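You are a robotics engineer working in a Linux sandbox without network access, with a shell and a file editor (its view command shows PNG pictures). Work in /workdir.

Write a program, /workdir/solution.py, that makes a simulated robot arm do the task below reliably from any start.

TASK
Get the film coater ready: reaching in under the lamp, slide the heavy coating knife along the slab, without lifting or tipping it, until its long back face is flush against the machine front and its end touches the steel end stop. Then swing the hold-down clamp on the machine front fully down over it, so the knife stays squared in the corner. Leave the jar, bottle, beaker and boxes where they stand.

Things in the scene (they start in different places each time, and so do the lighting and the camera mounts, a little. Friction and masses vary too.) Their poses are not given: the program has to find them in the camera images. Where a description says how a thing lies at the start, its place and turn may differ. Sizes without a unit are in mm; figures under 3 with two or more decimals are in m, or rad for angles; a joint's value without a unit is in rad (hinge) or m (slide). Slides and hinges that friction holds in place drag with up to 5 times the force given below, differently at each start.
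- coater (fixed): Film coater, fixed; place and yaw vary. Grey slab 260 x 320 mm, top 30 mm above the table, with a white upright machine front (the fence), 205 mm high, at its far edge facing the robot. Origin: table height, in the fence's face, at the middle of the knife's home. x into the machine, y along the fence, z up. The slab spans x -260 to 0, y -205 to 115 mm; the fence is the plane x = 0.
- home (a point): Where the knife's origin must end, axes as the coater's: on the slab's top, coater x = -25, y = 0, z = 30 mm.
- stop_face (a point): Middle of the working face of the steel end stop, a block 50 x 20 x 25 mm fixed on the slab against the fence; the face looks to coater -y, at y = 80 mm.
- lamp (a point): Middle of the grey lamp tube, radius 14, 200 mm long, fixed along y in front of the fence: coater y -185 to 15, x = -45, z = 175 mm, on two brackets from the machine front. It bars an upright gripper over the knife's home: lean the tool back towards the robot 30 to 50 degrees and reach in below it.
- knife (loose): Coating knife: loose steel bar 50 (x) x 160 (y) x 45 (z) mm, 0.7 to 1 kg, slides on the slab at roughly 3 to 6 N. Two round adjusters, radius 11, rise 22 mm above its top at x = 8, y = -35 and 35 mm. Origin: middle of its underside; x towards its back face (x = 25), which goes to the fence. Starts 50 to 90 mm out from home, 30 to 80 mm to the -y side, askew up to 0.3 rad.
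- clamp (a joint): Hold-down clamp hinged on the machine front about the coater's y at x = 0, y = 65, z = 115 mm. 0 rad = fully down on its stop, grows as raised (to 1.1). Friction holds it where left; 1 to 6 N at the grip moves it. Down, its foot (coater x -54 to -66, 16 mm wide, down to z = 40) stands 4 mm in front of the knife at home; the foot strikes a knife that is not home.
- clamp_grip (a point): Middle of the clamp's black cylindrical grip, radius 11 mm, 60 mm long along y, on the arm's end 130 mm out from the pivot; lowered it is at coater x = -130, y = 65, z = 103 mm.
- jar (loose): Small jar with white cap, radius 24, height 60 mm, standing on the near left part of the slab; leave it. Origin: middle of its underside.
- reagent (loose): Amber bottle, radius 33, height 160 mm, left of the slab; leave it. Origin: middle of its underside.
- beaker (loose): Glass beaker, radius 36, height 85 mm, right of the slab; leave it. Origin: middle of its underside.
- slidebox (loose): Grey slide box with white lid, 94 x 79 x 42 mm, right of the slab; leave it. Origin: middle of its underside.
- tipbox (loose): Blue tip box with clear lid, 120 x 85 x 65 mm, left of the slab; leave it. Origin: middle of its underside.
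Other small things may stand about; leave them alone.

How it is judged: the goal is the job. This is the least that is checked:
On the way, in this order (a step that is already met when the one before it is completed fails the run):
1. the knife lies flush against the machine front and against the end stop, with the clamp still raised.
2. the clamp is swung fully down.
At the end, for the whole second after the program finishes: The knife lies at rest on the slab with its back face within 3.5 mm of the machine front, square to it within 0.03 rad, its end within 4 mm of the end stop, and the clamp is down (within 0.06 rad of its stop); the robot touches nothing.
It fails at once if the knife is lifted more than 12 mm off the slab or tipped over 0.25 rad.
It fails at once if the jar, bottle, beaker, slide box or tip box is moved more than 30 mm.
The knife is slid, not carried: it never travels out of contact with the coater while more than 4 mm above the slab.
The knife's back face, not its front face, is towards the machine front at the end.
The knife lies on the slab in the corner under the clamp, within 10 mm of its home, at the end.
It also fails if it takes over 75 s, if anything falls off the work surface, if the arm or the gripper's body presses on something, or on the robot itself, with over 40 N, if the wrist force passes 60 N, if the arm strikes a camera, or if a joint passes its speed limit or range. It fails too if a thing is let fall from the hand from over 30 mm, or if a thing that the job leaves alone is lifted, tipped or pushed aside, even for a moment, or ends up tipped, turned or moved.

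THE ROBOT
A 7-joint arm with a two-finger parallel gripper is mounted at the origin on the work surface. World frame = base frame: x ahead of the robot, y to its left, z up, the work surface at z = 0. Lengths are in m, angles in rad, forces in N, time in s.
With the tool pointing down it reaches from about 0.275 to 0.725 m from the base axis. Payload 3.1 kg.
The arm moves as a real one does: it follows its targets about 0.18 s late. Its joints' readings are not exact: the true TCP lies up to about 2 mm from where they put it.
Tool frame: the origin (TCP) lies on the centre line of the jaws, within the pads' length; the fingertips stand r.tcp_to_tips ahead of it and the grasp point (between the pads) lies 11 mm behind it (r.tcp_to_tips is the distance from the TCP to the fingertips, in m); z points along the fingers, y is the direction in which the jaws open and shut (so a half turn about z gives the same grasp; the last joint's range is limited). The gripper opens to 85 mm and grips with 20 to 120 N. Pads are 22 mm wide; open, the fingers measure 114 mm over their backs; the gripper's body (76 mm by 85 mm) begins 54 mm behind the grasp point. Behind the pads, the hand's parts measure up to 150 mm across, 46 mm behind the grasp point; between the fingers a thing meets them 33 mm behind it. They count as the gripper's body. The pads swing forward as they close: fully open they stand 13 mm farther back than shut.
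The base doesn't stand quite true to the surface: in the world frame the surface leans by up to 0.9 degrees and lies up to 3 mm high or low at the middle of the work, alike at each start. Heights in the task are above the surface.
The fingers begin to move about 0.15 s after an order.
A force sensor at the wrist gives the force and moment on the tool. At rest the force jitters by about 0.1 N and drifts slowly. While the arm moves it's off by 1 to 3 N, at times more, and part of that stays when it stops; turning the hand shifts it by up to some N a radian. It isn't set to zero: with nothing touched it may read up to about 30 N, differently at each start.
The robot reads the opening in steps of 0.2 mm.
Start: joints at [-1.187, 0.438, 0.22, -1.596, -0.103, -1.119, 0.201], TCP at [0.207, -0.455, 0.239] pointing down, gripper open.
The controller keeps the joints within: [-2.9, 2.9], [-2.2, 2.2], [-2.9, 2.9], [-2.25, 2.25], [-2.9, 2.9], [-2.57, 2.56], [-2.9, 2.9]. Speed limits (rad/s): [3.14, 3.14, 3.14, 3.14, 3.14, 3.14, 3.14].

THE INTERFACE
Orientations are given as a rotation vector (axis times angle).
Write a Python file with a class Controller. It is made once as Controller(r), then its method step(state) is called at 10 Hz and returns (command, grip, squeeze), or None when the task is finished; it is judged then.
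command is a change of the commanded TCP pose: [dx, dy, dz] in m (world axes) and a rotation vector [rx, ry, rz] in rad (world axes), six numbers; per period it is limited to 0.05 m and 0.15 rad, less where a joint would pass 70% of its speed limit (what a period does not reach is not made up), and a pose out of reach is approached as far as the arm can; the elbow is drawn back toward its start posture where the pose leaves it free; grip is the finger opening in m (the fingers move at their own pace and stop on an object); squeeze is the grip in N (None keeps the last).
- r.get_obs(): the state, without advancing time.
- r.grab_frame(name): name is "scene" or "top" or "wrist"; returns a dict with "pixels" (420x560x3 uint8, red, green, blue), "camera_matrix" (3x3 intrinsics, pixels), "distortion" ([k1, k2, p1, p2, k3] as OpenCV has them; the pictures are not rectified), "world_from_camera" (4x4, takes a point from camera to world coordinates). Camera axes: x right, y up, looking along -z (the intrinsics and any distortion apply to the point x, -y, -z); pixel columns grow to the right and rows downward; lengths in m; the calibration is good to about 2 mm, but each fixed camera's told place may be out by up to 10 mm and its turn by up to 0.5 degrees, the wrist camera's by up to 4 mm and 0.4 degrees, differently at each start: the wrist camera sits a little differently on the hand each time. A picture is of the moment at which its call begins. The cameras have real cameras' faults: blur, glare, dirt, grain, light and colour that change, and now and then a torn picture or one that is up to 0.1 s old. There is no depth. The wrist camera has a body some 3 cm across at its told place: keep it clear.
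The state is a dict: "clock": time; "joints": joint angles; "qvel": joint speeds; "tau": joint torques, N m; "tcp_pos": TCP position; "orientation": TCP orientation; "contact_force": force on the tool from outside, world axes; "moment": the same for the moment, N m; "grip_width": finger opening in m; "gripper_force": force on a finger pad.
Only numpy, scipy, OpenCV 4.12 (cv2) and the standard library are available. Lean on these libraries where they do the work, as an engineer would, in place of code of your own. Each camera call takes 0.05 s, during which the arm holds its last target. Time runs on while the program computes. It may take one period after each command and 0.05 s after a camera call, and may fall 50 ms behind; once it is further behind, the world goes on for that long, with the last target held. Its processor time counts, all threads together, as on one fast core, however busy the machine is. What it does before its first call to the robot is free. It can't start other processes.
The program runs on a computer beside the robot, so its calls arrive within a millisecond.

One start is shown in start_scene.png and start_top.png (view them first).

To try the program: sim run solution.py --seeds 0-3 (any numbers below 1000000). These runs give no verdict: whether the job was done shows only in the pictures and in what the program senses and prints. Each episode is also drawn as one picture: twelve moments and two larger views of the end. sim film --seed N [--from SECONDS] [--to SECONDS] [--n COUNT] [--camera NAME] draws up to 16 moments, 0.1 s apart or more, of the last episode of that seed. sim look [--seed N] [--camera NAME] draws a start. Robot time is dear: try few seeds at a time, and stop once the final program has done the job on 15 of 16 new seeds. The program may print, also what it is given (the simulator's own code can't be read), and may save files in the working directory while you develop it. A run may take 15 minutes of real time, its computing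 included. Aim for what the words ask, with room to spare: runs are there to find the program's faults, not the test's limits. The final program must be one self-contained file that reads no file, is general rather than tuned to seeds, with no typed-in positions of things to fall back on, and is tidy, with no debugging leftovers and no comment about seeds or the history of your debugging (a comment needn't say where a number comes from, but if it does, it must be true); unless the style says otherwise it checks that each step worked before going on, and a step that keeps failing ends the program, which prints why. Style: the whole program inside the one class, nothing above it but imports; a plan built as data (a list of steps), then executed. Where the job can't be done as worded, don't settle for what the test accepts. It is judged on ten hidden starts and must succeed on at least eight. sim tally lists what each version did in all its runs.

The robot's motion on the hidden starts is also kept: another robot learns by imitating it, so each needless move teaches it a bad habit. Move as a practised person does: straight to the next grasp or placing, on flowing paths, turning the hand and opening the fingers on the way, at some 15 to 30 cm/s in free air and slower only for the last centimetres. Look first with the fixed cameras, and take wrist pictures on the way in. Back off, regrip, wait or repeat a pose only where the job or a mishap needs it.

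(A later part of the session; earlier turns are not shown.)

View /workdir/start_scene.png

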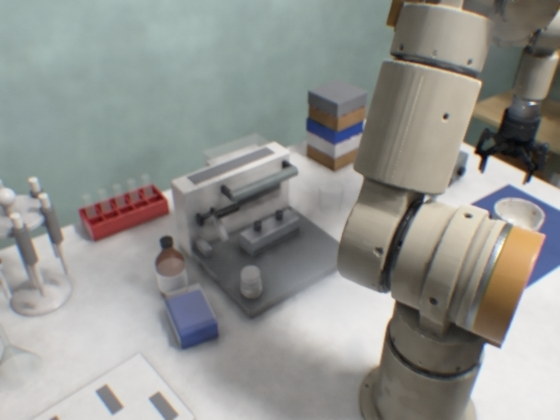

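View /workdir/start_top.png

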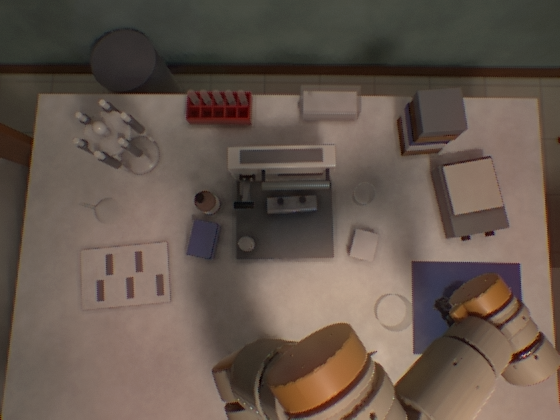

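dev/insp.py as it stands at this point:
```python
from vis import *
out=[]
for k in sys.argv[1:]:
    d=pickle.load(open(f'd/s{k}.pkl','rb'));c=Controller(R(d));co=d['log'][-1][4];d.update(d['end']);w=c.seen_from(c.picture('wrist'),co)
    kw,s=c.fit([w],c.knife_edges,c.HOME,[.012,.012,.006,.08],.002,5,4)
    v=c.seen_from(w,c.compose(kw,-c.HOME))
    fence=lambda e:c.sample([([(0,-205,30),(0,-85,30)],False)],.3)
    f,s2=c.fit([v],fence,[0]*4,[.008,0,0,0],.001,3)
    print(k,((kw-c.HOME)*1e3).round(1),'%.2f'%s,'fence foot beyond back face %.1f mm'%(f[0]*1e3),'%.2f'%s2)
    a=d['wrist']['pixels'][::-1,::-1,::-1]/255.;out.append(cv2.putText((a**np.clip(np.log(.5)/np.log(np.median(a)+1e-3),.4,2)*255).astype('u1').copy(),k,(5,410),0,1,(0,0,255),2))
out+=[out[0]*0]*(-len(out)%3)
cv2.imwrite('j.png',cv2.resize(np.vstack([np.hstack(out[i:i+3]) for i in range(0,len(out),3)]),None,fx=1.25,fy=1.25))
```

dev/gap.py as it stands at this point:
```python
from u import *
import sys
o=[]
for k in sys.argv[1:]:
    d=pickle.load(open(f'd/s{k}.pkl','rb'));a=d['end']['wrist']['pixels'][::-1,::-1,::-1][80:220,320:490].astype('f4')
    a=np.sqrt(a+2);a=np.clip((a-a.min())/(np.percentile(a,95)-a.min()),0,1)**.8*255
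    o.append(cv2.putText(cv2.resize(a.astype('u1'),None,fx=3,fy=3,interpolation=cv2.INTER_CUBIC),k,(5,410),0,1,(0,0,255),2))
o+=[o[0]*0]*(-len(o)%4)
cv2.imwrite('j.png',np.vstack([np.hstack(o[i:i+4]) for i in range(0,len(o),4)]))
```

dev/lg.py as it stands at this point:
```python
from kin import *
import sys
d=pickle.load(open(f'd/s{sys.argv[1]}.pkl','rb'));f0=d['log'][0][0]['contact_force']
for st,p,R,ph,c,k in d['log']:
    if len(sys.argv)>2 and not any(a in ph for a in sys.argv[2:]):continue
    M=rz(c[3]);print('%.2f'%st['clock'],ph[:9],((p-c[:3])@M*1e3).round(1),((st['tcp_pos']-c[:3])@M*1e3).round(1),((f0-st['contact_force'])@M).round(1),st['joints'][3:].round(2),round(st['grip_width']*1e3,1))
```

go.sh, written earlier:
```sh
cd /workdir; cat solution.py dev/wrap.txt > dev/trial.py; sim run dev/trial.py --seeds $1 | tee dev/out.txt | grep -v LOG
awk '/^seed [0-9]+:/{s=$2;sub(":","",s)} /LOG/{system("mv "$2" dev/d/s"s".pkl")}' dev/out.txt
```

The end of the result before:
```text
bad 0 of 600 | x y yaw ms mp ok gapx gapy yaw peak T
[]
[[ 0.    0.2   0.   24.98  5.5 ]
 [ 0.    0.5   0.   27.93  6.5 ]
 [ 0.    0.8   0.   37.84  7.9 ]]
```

```bash
cd /workdir/dev; export OMP_NUM_THREADS=1; sh go.sh 11-14 | grep -v -E 'sight|coater|drawn|^    clamp|^    knife'; python insp.py 11 12 13 14; python gap.py 11 12 13 14; python lg.py 14 seat rel;python lg.py 14 reach_cl | head -5; python lg.py 11 seat rel;python lg.py 11 reach_cl | head -5
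```

View /workdir/dev/j.png

```text
seed 11: ran (16.84 s, 0.14 s of it while the program computed)
  peaks (forces smoothed over 0.04 s; joint_speed as a share of its limit): {'wrist_N': 25.39, 'joint_speed': 0.57}
  printed:
    miss [-3.3872 -5.0136 -2.5617] [18.3885  5.1586 -7.1774] [ 1.0952 -0.18    2.4046]
    check [ 0. -2.  0.  0.] 0.4174751
    stop -0.002080407987160471 -0.043533539373634765 5.658946998037245 [  0.1682   8.0753 -14.7799]
    The knife is in its corner and the clamp is down.
seed 12: ran (27.84 s, 0.24 s of it while the program computed)
  peaks (forces smoothed over 0.04 s; joint_speed as a share of its limit): {'wrist_N': 22.35, 'joint_speed': 0.58}
  printed:
    miss [-1.7281 -2.1528 -1.1724] [19.715   5.9021 -9.0102] [ 0.61   -0.1731  1.9909]
    check [-7. -1.  0.  0.] 0.5656424
    Attempt 1 to slide the knife home failed: the knife is seen out of its corner.
    miss [3.5993 1.168  0.0613] [ 18.1683   6.2176 -10.7469] [ 0.8658 -2.7816  1.2823]
    check [-4.  0.  0.  0.] 0.5345652
    stop -0.0014627745462920672 -0.025150154530226076 2.849516296659492 [ -5.5097   4.4551 -13.9156]
    The knife is in its corner and the clamp is down.
seed 13: ran (18.38 s, 0.18 s of it while the program computed)
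  peaks (forces smoothed over 0.04 s; joint_speed as a share of its limit): {'wrist_N': 23.52, 'joint_speed': 0.43}
  printed:
    miss [ 0.1011 -3.4247 -1.4422] [20.0626  6.4576 -9.8707] [ 0.4418 -0.4994  1.586 ]
    check [ 0. -5.  0.  0.] 0.34468463
    stop -0.0026020073206117766 -0.04966133432143766 6.116562953385813 [ -0.117    5.9588 -12.2181]
    The knife is in its corner and the clamp is down.
seed 14: ran (15.99 s, 0.19 s of it while the program computed)
  peaks (forces smoothed over 0.04 s; joint_speed as a share of its limit): {'wrist_N': 29.32, 'joint_speed': 0.38}
  printed:
    miss [-1.1886 -5.413  -0.7165] [ 18.6793   5.0937 -12.2985] [-0.0258 -3.2527  1.5915]
    check [-1. -1.  0.  0.] 0.32633066
    stop -0.0019470205728514128 -0.043533539373634765 6.96428982518638 [  7.9879   1.6836 -18.7678]
    The knife is in its corner and the clamp is down.
4 run
11 [ 1.5  5.6  0.4 -3. ] 0.45 fence foot beyond back face -1.8 mm 0.62
12 [ 1.1 -0.2 -0.3 16.4] 0.31 fence foot beyond back face -2.3 mm 0.89
13 [-7.  -0.4  5.1 17.9] 0.44 fence foot beyond back face -3.5 mm 0.85
14 [-1.8  1.5  2.8 14.9] 0.42 fence foot beyond back face 0.8 mm 0.87
4.89 seat_knif [-47.2 -53.6  50.3] [-50.4 -56.9  49.8] [4.8 0.6 1. ] [-1.83  0.85 -0.26  1.5 ] 78.2
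4.99 seat_knif [-47.3 -51.7  50. ] [-48.8 -55.9  50.1] [5.  1.3 1.3] [-1.83  0.85 -0.26  1.51] 78.0
5.09 seat_knif [-47.4 -49.7  49.7] [-47.1 -54.7  50.4] [5.  1.1 1.8] [-1.83  0.85 -0.25  1.51] 78.0
5.19 seat_knif [-47.4 -47.6  49.3] [-44.9 -53.9  51. ] [4.1 1.  1.9] [-1.83  0.85 -0.25  1.51] 78.0
5.29 seat_knif [-47.4 -45.9  49.2] [-44.3 -52.6  50.9] [ 2.7  3.  -1.4] [-1.84  0.85 -0.24  1.51] 78.0
5.39 seat_knif [-47.5 -44.6  49.5] [-44.4 -51.5  50.5] [ 3.   7.2 -7.1] [-1.84  0.85 -0.23  1.51] 78.0
5.49 seat_knif [-47.6 -43.8  50. ] [-44.2 -51.2  50.1] [  5.1  11.5 -10.2] [-1.84  0.85 -0.22  1.51] 78.0
5.59 seat_knif [-47.8 -43.6  50.9] [-44.  -51.   49.8] [  8.3  15.8 -16.7] [-1.85  0.85 -0.22  1.51] 78.0
5.69 seat_knif [-48.1 -43.7  51.9] [-44.  -50.9  49.5] [  9.2  19.2 -19.8] [-1.85  0.84 -0.21  1.52] 78.0
5.79 seat_knif [-47.4 -45.5  52.8] [-44.  -50.8  49.6] [  7.4  20.7 -16.8] [-1.85  0.84 -0.21  1.52] 78.0
5.89 seat_knif [-46.5 -47.3  53.1] [-44.2 -50.7  49.9] [ 2.3 21.  -6.3] [-1.85  0.84 -0.21  1.53] 78.0
5.99 seat_knif [-45.6 -48.9  53.1] [-44.5 -50.7  50.1] [ 2.1 18.4 -2.1] [-1.85  0.83 -0.21  1.53] 78.0
6.09 seat_knif [-44.6 -50.1  53.2] [-44.6 -50.8  50. ] [ 1.1 16.5 -3.6] [-1.85  0.83 -0.21  1.54] 78.0
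6.19 seat_knif [-43.7 -51.4  53.2] [-44.6 -50.8  50.2] [ 2.7 16.3 -2.4] [-1.85  0.82 -0.21  1.55] 78.0
6.29 seat_knif [-42.8 -52.3  52.8] [-44.2 -51.   50.5] [ 3.2 13.6  2.8] [-1.85  0.81 -0.22  1.55] 78.0
6.39 seat_knif [-42.  -52.9  52.2] [-44.1 -51.1  50.7] [ 4.9 10.5  4.3] [-1.85  0.81 -0.22  1.56] 78.0
6.49 seat_knif [-41.3 -53.1  51.6] [-44.  -51.3  50.9] [7.5 7.8 5.3] [-1.85  0.8  -0.23  1.56] 78.0
6.59 seat_knif [-40.7 -53.1  50.8] [-43.8 -51.4  51. ] [10.   6.   5.8] [-1.84  0.79 -0.23  1.57] 78.0
6.69 seat_knif [-40.3 -53.   50.3] [-43.5 -51.5  50.7] [13.   4.4  1.2] [-1.84  0.79 -0.23  1.57] 78.0
6.79 seat_knif [-39.9 -52.6  50.3] [-43.  -51.4  50.4] [15.   2.8 -6. ] [-1.84  0.79 -0.23  1.58] 78.0
6.89 seat_knif [-39.6 -52.1  50.7] [-42.7 -51.4  50.1] [ 15.4   1.7 -11.5] [-1.84  0.78 -0.23  1.58] 78.0
6.99 seat_knif [-39.3 -51.7  51. ] [-42.4 -51.2  49.9] [ 14.9   2.8 -10.9] [-1.84  0.78 -0.23  1.58] 78.0
7.09 seat_knif [-39.  -51.5  51.3] [-42.3 -51.2  49.9] [ 16.5   3.8 -11. ] [-1.84  0.78 -0.23  1.59] 78.0
7.19 release_k [-38.8 -49.1  51.3] [-41.1 -45.7  49.9] [ 18.5   4.9 -12.1] [-1.84  0.77 -0.23  1.59] 78.0
7.29 reach_cla [-43.4 -53.7  52.4] [-40.9 -45.6  49.9] [17.3  5.1 -9.7] [-1.84  0.77 -0.23  1.59] 78.0
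7.39 reach_cla [-53.3 -60.1  57. ] [-39.2 -44.8  50.4] [-1.1  1.   0.2] [-1.84  0.77 -0.23  1.6 ] 83.6
7.49 reach_cla [-68.2 -65.4  67.5] [-38.9 -45.2  51.1] [-1.7 -0.5 -0.1] [-1.84  0.76 -0.23  1.6 ] 85.1
7.59 reach_cla [-86.2 -67.5  84.7] [-45.5 -50.7  53.4] [-0.7 -0.6  1.1] [-1.84  0.75 -0.25  1.6 ] 85.1
7.69 reach_cla [-102.7  -65.6  105.4] [-58.5 -58.6  60.5] [-0.7 -0.9  0.8] [-1.85  0.73 -0.29  1.63] 85.1
5.44 seat_knif [-47.1 -53.4  50.5] [-50.4 -56.1  49.8] [ 3.  -1.4 -1.5] [-1.78  1.58 -0.51  0.99] 78.2
5.54 seat_knif [-47.  -51.1  50.5] [-49.1 -56.9  49.3] [ 2.3 -1.  -1.5] [-1.78  1.56 -0.51  1.  ] 78.0
5.64 seat_knif [-47.  -49.   50.4] [-48.4 -56.9  48.3] [ 3.6  0.3 -2.4] [-1.78  1.56 -0.5   1.  ] 78.0
5.74 seat_knif [-47.1 -47.1  50.3] [-47.  -56.   47.8] [ 4.4  1.6 -1.8] [-1.78  1.56 -0.49  1.  ] 78.0
5.84 seat_knif [-47.  -45.2  50.1] [-46.6 -54.9  48.3] [1.1 2.  1.6] [-1.78  1.56 -0.48  1.  ] 78.0
5.94 seat_knif [-46.8 -43.2  49.9] [-46.9 -52.   49.1] [0.3 1.1 1. ] [-1.79  1.56 -0.47  1.  ] 78.0
6.04 seat_knif [-46.7 -41.7  49.6] [-46.9 -51.3  49. ] [0.8 5.3 2. ] [-1.79  1.56 -0.47  0.99] 78.0
6.14 seat_knif [-46.6 -40.6  49.4] [-46.9 -51.   48.8] [1.5 9.2 0.4] [-1.8   1.57 -0.46  0.99] 78.0
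6.24 seat_knif [-46.6 -40.   49.4] [-46.7 -50.9  48.6] [ 3.5 12.3 -2.9] [-1.8   1.57 -0.45  0.98] 78.0
6.34 seat_knif [-45.8 -41.1  49.5] [-46.5 -50.8  48.5] [ 4.8 15.  -5.4] [-1.8   1.58 -0.45  0.98] 78.0
6.44 seat_knif [-45.  -42.3  49.7] [-46.4 -50.7  48.4] [ 6.1 16.3 -7. ] [-1.8   1.58 -0.44  0.98] 78.0
6.54 seat_knif [-44.4 -43.6  49.9] [-46.1 -50.7  48.4] [ 9.3 16.1 -7.4] [-1.8   1.58 -0.44  0.98] 78.0
6.64 seat_knif [-43.7 -44.6  50.2] [-46.  -50.7  48.4] [ 9.4 14.6 -8.1] [-1.8   1.57 -0.44  0.98] 78.0
6.74 seat_knif [-43.  -45.5  50.4] [-46.1 -50.8  48.4] [ 7.4 13.4 -8.2] [-1.8   1.57 -0.44  0.99] 78.0
6.84 seat_knif [-42.2 -46.2  50.7] [-46.2 -50.8  48.5] [ 5.7 12.1 -7.6] [-1.8   1.56 -0.43  0.99] 78.0
6.94 seat_knif [-41.5 -46.8  50.9] [-46.1 -50.9  48.5] [ 7.5 10.3 -7.3] [-1.8   1.55 -0.43  1.  ] 78.0
7.04 seat_knif [-40.9 -47.1  51.1] [-46.  -51.   48.5] [10.2  8.8 -7.7] [-1.8   1.54 -0.43  1.01] 78.0
7.14 seat_knif [-40.4 -47.4  51.2] [-45.8 -51.   48.4] [11.8  7.8 -6.9] [-1.8   1.53 -0.43  1.01] 78.0
7.24 seat_knif [-39.9 -47.5  51.3] [-45.7 -51.   48.3] [13.4  7.1 -6.6] [-1.8   1.53 -0.43  1.02] 78.0
7.34 seat_knif [-39.5 -47.6  51.3] [-45.5 -51.   48.3] [14.2  6.6 -6.2] [-1.8   1.52 -0.42  1.02] 78.0
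7.44 seat_knif [-39.1 -47.7  51.3] [-45.2 -50.9  48.2] [15.   6.3 -6.3] [-1.8   1.52 -0.42  1.03] 78.0
7.54 seat_knif [-38.8 -47.7  51.2] [-45.  -50.9  48.2] [16.   5.8 -6.1] [-1.8   1.51 -0.42  1.03] 78.0
7.64 seat_knif [-38.5 -47.6  51.2] [-44.8 -50.8  48.1] [17.1  5.3 -6.2] [-1.8   1.51 -0.42  1.03] 78.0
7.74 release_k [-36.1 -45.6  51.2] [-41.1 -45.7  48.1] [18.8  5.  -7.2] [-1.8   1.51 -0.41  1.04] 78.0
7.84 reach_cla [-40.9 -50.3  52.4] [-40.9 -45.6  48. ] [20.3  5.  -7.7] [-1.8   1.5  -0.41  1.04] 78.0
7.94 reach_cla [-51.  -56.8  57.2] [-38.8 -45.9  49.1] [0.5 0.5 1.3] [-1.8   1.5  -0.41  1.04] 83.6
8.04 reach_cla [-66.1 -62.2  68.5] [-38.7 -49.9  50.8] [-0.3 -0.1  0.9] [-1.8   1.49 -0.41  1.04] 85.1
8.14 reach_cla [-83.5 -64.2  87.2] [-44.3 -54.8  54.4] [-1.  -0.5  1.2] [-1.81  1.46 -0.42  1.07] 85.1
8.24 reach_cla [-98.5 -62.2 109.6] [-56.6 -62.1  61.5] [0.3 0.9 1. ] [-1.82  1.38 -0.43  1.16] 85.1
```

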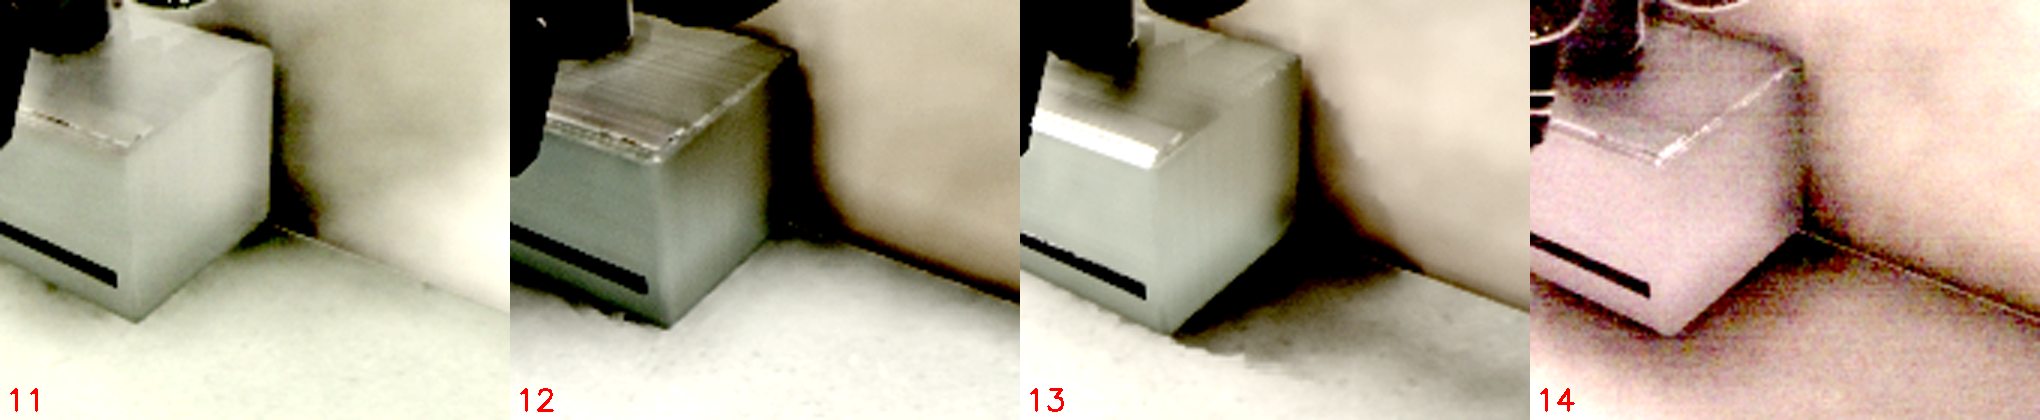

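```bash
cd /workdir/dev; export OMP_NUM_THREADS=1; python lg.py 12 seat rel reach_cl | awk 'NR<45 || (NR>60 && NR<125)'
```

```text
6.48 seat_knif [-47.  -53.6  50.6] [-51.5 -58.4  46.8] [ 2.3 -0.1 -2.2] [-1.7   1.8  -0.48  1.1 ] 78.2
6.58 seat_knif [-47.  -51.5  50.4] [-49.7 -58.6  47.4] [1.3 0.2 1.5] [-1.69  1.78 -0.47  1.1 ] 78.0
6.68 seat_knif [-46.9 -49.5  50.1] [-48.1 -58.   48.7] [1.3 1.  1.4] [-1.69  1.78 -0.46  1.11] 78.0
6.78 seat_knif [-46.8 -47.5  49.9] [-46.6 -56.2  49.9] [0.8 0.9 1.4] [-1.69  1.78 -0.46  1.11] 78.0
6.88 seat_knif [-46.7 -45.6  49.6] [-45.6 -54.2  50.4] [2.5 1.5 1.3] [-1.69  1.78 -0.45  1.1 ] 78.0
6.98 seat_knif [-46.7 -43.7  49.4] [-45.  -52.3  50.5] [1.9 1.6 0.4] [-1.69  1.78 -0.44  1.1 ] 78.0
7.08 seat_knif [-46.6 -41.7  49.3] [-45.1 -50.1  50.4] [ 0.8  1.7 -0.8] [-1.7   1.78 -0.44  1.09] 78.0
7.18 seat_knif [-46.5 -40.2  49.4] [-45.2 -48.7  50.2] [ 1.3  4.8 -3.7] [-1.7   1.79 -0.43  1.09] 78.0
7.28 seat_knif [-46.4 -39.1  49.7] [-45.  -48.4  50. ] [ 2.7  8.4 -7. ] [-1.7   1.79 -0.42  1.09] 78.0
7.38 seat_knif [-46.5 -38.4  50.2] [-44.9 -48.3  50. ] [ 4.7 11.5 -9.6] [-1.7   1.79 -0.42  1.08] 78.0
7.48 seat_knif [-45.7 -39.3  50.6] [-44.9 -48.2  50. ] [ 5.2 13.8 -9.6] [-1.7   1.8  -0.41  1.08] 78.0
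7.58 seat_knif [-44.9 -40.5  51. ] [-44.9 -48.1  50. ] [ 4.9 15.4 -8.1] [-1.7   1.8  -0.41  1.08] 78.0
7.68 seat_knif [-44.2 -41.7  51.1] [-44.8 -48.1  50.1] [ 7.5 15.1 -6.4] [-1.7   1.8  -0.41  1.08] 78.0
7.78 seat_knif [-43.4 -42.6  51.3] [-44.8 -48.1  50.1] [ 6.  13.1 -5.6] [-1.7   1.79 -0.4   1.09] 78.0
7.88 seat_knif [-42.5 -43.2  51.4] [-44.9 -48.2  50.1] [ 4.3 11.1 -5.3] [-1.7   1.78 -0.4   1.09] 78.0
7.98 seat_knif [-41.6 -43.7  51.6] [-45.  -48.3  50.1] [ 3.5  9.6 -5.9] [-1.7   1.78 -0.4   1.1 ] 78.0
8.08 seat_knif [-40.8 -44.   51.9] [-44.9 -48.3  50.1] [ 5.4  8.4 -6.9] [-1.7   1.77 -0.4   1.1 ] 78.0
8.18 seat_knif [-40.2 -44.3  52.1] [-44.7 -48.4  49.9] [ 8.   7.8 -6.8] [-1.7   1.76 -0.4   1.11] 78.0
8.28 seat_knif [-39.6 -44.5  52.2] [-44.5 -48.4  49.8] [10.3  7.  -6.7] [-1.7   1.75 -0.4   1.11] 78.0
8.38 seat_knif [-39.1 -44.6  52.3] [-44.3 -48.3  49.7] [11.7  6.6 -6.5] [-1.7   1.75 -0.39  1.12] 78.0
8.48 seat_knif [-38.7 -44.7  52.4] [-44.1 -48.3  49.7] [14.6  6.5 -7.9] [-1.7   1.74 -0.39  1.12] 78.0
8.58 seat_knif [-38.3 -44.8  52.5] [-43.8 -48.2  49.6] [15.2  6.1 -7.5] [-1.7   1.74 -0.39  1.12] 78.0
8.68 seat_knif [-38.  -44.8  52.6] [-43.6 -48.1  49.6] [16.3  5.8 -7.7] [-1.7   1.73 -0.38  1.13] 78.0
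8.78 seat_knif [-37.7 -44.8  52.6] [-43.4 -48.1  49.5] [17.2  5.6 -7.8] [-1.7   1.73 -0.38  1.13] 78.0
8.88 seat_knif [-37.5 -44.8  52.6] [-43.3 -48.   49.5] [17.4  5.4 -7.6] [-1.7   1.73 -0.38  1.13] 78.0
8.98 seat_knif [-37.2 -44.7  52.7] [-43.1 -48.   49.5] [17.7  5.3 -7.6] [-1.7   1.73 -0.38  1.13] 78.0
9.08 seat_knif [-36.9 -44.6  52.7] [-42.9 -47.9  49.5] [17.6  4.8 -6.9] [-1.7   1.72 -0.37  1.13] 78.0
9.18 release_k [-36.2 -45.5  52.7] [-41.1 -45.7  49.5] [20.   5.5 -8.9] [-1.7   1.72 -0.37  1.13] 78.0
9.28 reach_cla [-40.9 -50.1  53.8] [-40.9 -45.6  49.5] [19.9  4.9 -7.3] [-1.7   1.72 -0.37  1.13] 78.0
9.38 reach_cla [-50.8 -56.5  58.4] [-38.4 -45.7  50.8] [-1.5 -1.1  0.4] [-1.69  1.72 -0.37  1.13] 83.6
9.48 reach_cla [-65.  -61.8  68.6] [-37.6 -49.8  53.1] [-1.5 -0.7  0. ] [-1.7   1.72 -0.37  1.13] 85.1
9.58 reach_cla [-76.9 -63.7  79.6] [-44.6 -53.6  56. ] [-1.  -0.7  0.4] [-1.71  1.69 -0.38  1.15] 85.1
9.68 reach_cla [-88.5 -63.9  92.8] [-56.4 -59.4  62.1] [0.1 0.2 0.8] [-1.73  1.61 -0.38  1.23] 85.1
9.78 reach_cla [-102.9  -61.4  113.4] [-67.  -66.4  72.3] [-0.3  1.   0.7] [-1.74  1.48 -0.38  1.36] 85.1
9.88 reach_cla [-115.   -56.   136.5] [-79.  -67.2  84.5] [-0.3  0.5 -0.3] [-1.74  1.34 -0.41  1.52] 85.1
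9.98 reach_cla [-123.5  -47.8  160.4] [-94.5 -64.   99. ] [1.1 0.3 0.6] [-1.73  1.18 -0.47  1.7 ] 79.5
10.08 reach_cla [-128.1  -37.1  184.3] [-105.8  -58.   119.7] [0.4 0.5 0.3] [-1.7   1.02 -0.55  1.87] 65.9
10.18 reach_cla [-128.1  -23.6  207.2] [-115.5  -50.2  142.2] [ 0.5  0.3 -0.3] [-1.65  0.89 -0.65  2.02] 51.2
10.28 reach_cla [-123.3   -7.5  227.8] [-122.5  -41.5  165.2] [0.5 0.3 1. ] [-1.59  0.77 -0.76  2.14] 35.7
10.38 reach_cla [-113.9   10.2  243.4] [-125.7  -31.7  188. ] [ 0.5 -0.6 -0.3] [-1.52  0.67 -0.85  2.24] 19.7
10.48 reach_cla [-102.2   27.2  251.9] [-123.9  -22.2  209.9] [ 0.5  0.6 -0.8] [-1.46  0.6  -0.93  2.31] 4.2
10.58 reach_cla [-90.5  42.2 253.7] [-118.3   -7.1  228.3] [ 0.3  0.1 -0.1] [-1.41  0.54 -0.99  2.38] 0.0
10.68 reach_cla [-80.8  54.2 249.8] [-109.4    8.7  241.9] [ 0.2  0.1 -0.2] [-1.35  0.5  -1.02  2.43] 0.0
10.78 reach_cla [-74.7  62.4 242.2] [-97.9  24.5 252.9] [-0.3  0.2 -1.6] [-1.3   0.47 -1.04  2.49] 0.0
16.74 seat_knif [-45.  -41.1  50.2] [-46.2 -44.8  50.7] [ 4.7 16.1  0.3] [-2.03  0.6   0.23  2.16] 78.0
16.84 seat_knif [-44.3 -41.9  50. ] [-46.  -45.   50.6] [ 7.4 13.  -1.2] [-2.03  0.59  0.23  2.18] 78.0
16.94 seat_knif [-43.7 -42.3  49.8] [-45.9 -45.2  50.5] [ 9.6  9.9 -2.1] [-2.03  0.58  0.23  2.19] 78.0
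17.04 seat_knif [-43.  -42.6  49.6] [-45.7 -45.3  50.5] [ 7.5  8.3 -1.3] [-2.03  0.56  0.23  2.2 ] 78.0
17.14 seat_knif [-42.3 -42.7  49.4] [-45.4 -45.4  50.6] [ 7.3  7.  -0.8] [-2.03  0.55  0.23  2.21] 78.0
17.24 seat_knif [-41.5 -42.6  49.2] [-45.2 -45.4  50.5] [ 5.9  5.9 -1.1] [-2.03  0.54  0.23  2.22] 78.0
17.34 seat_knif [-40.8 -42.6  49. ] [-44.9 -45.5  50.5] [ 6.1  5.7 -0.9] [-2.03  0.53  0.23  2.23] 78.0
17.44 seat_knif [-40.  -42.5  48.8] [-44.  -45.4  50.7] [5.4 5.2 0.6] [-2.02  0.52  0.23  2.24] 78.0
17.54 seat_knif [-39.2 -42.3  48.5] [-43.1 -45.4  51.1] [5.  5.1 1. ] [-2.02  0.51  0.22  2.26] 78.0
17.64 seat_knif [-38.4 -42.2  48.2] [-42.  -45.3  51.4] [5.  4.8 1.3] [-2.02  0.5   0.22  2.27] 78.0
17.74 seat_knif [-37.6 -42.1  47.9] [-40.9 -45.3  51.6] [ 5.5  5.3 -0.4] [-2.02  0.49  0.22  2.28] 78.0
17.84 seat_knif [-36.8 -42.   47.8] [-39.8 -45.2  51.5] [ 5.6  5.4 -1.2] [-2.01  0.48  0.22  2.29] 78.0
17.94 seat_knif [-36.2 -42.   47.9] [-39.2 -45.1  51.2] [ 8.6  6.5 -5.3] [-2.01  0.47  0.22  2.3 ] 78.0
18.04 seat_knif [-35.7 -42.1  48.1] [-38.8 -45.   51. ] [12.1  7.4 -9.4] [-2.01  0.46  0.22  2.31] 78.0
18.14 seat_knif [-35.3 -42.4  48.5] [-38.5 -44.9  50.9] [ 14.1   8.  -11.5] [-2.01  0.45  0.22  2.32] 78.0
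18.24 seat_knif [-35.  -42.5  48.9] [-38.2 -44.8  50.8] [ 15.4   7.6 -11.5] [-2.01  0.44  0.22  2.33] 78.0
18.34 seat_knif [-34.6 -42.6  49.1] [-38.1 -44.8  50.8] [14.8  7.1 -9.7] [-2.01  0.43  0.22  2.34] 78.0
18.44 seat_knif [-34.3 -42.8  49.5] [-38.  -44.8  50.8] [ 16.1   7.3 -11.2] [-2.01  0.43  0.22  2.35] 78.0
18.54 seat_knif [-34.  -42.9  49.7] [-37.9 -44.7  50.7] [ 15.6   7.  -10.2] [-2.01  0.42  0.22  2.36] 78.0
18.64 seat_knif [-33.7 -43.   50. ] [-37.9 -44.7  50.7] [ 16.6   7.1 -11. ] [-2.01  0.41  0.22  2.37] 78.0
18.74 seat_knif [-33.4 -43.   50.3] [-37.8 -44.7  50.7] [15.7  6.5 -9.8] [-2.01  0.4   0.22  2.38] 78.0
18.84 seat_knif [-33.1 -43.   50.5] [-37.7 -44.6  50.7] [ 16.5   6.5 -10.3] [-2.01  0.39  0.21  2.39] 78.0
18.94 seat_knif [-32.9 -43.1  50.8] [-37.7 -44.6  50.7] [ 17.5   6.6 -11.2] [-2.01  0.39  0.21  2.4 ] 78.0
19.04 seat_knif [-32.6 -43.1  51. ] [-37.6 -44.6  50.7] [16.5  6.3 -9.8] [-2.01  0.38  0.21  2.41] 78.0
19.14 seat_knif [-32.3 -43.1  51.2] [-37.5 -44.6  50.7] [17.2  6.3 -9.7] [-2.01  0.37  0.21  2.42] 78.0
19.24 release_k [-36.9 -47.3  51.2] [-41.1 -45.7  50.7] [ 18.    6.4 -10.4] [-2.01  0.36  0.21  2.42] 78.0
19.34 reach_cla [-41.7 -51.9  52.4] [-41.1 -45.7  50.7] [ 18.8   6.5 -10.6] [-2.01  0.36  0.21  2.43] 78.0
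19.44 reach_cla [-51.6 -58.4  57. ] [-38.4 -45.   52. ] [-0.7 -0.1  0. ] [-2.    0.35  0.21  2.44] 83.6
19.54 reach_cla [-66.6 -63.7  67.9] [-40.4 -46.1  52.4] [-0.3 -0.7  0.6] [-2.01  0.34  0.21  2.44] 85.1
19.64 reach_cla [-84.4 -65.8  85.6] [-47.3 -52.4  54.8] [-0.8  0.3  0.3] [-2.04  0.33  0.21  2.45] 85.1
19.74 reach_cla [-100.3  -63.9  107. ] [-59.5 -58.8  61.8] [0.2 1.1 1.2] [-2.06  0.32  0.17  2.46] 85.1
19.84 reach_cla [-113.1  -58.9  129.9] [-73.8 -60.1  75.2] [-0.3 -0.5  0.8] [-2.07  0.32  0.09  2.48] 85.1
19.94 reach_cla [-122.4  -51.2  153.8] [-91.7 -62.6  91.4] [1.8 0.2 1. ] [-2.06  0.31 -0.03  2.5 ] 79.5
20.04 reach_cla [-127.8  -40.9  177.8] [-104.2  -62.7  112.2] [ 0.7 -0.9 -1. ] [-2.03  0.29 -0.18  2.53] 65.9
20.14 reach_cla [-128.9  -27.9  201.2] [-113.9  -56.8  135.2] [ 0.8  0.3 -1. ] [-1.97  0.26 -0.33  2.56] 51.2
20.24 reach_cla [-125.2  -12.4  222.6] [-121.2  -48.1  158.7] [-0.8  1.1 -0.6] [-1.91  0.23 -0.48  2.6 ] 35.7
20.34 reach_cla [-116.7    5.3  239.8] [-125.   -38.3  182. ] [ 1.1 -0.3 -0.9] [-1.84  0.19 -0.62  2.64] 19.7
20.44 reach_cla [-105.4   22.7  250.2] [-124.4  -26.8  204.2] [-0.2  0.4 -1.2] [-1.77  0.16 -0.73  2.67] 4.2
20.54 reach_cla [-93.5  38.4 253.7] [-119.7  -11.   224. ] [ 0.3 -0.1 -1. ] [-1.71  0.14 -0.81  2.7 ] 0.0
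20.64 reach_cla [-83.   51.4 251.2] [-111.     5.1  241.4] [-0.6  0.3 -1.5] [-1.64  0.11 -0.87  2.74] 0.0
20.74 reach_cla [-75.9  60.7 244.3] [-100.4   21.8  251.5] [ 0.3  0.3 -1.2] [-1.59  0.09 -0.91  2.78] 0.0
20.84 reach_cla [-72.7  66.  235.9] [-90.6  37.  253.5] [ 0.2  0.1 -0.7] [-1.54  0.06 -0.93  2.81] 0.0
20.94 reach_cla [-72.3  68.2 228.9] [-83.   51.8 250.2] [-0.1 -1.8 -0.8] [-1.5   0.05 -0.93  2.83] 0.0
```

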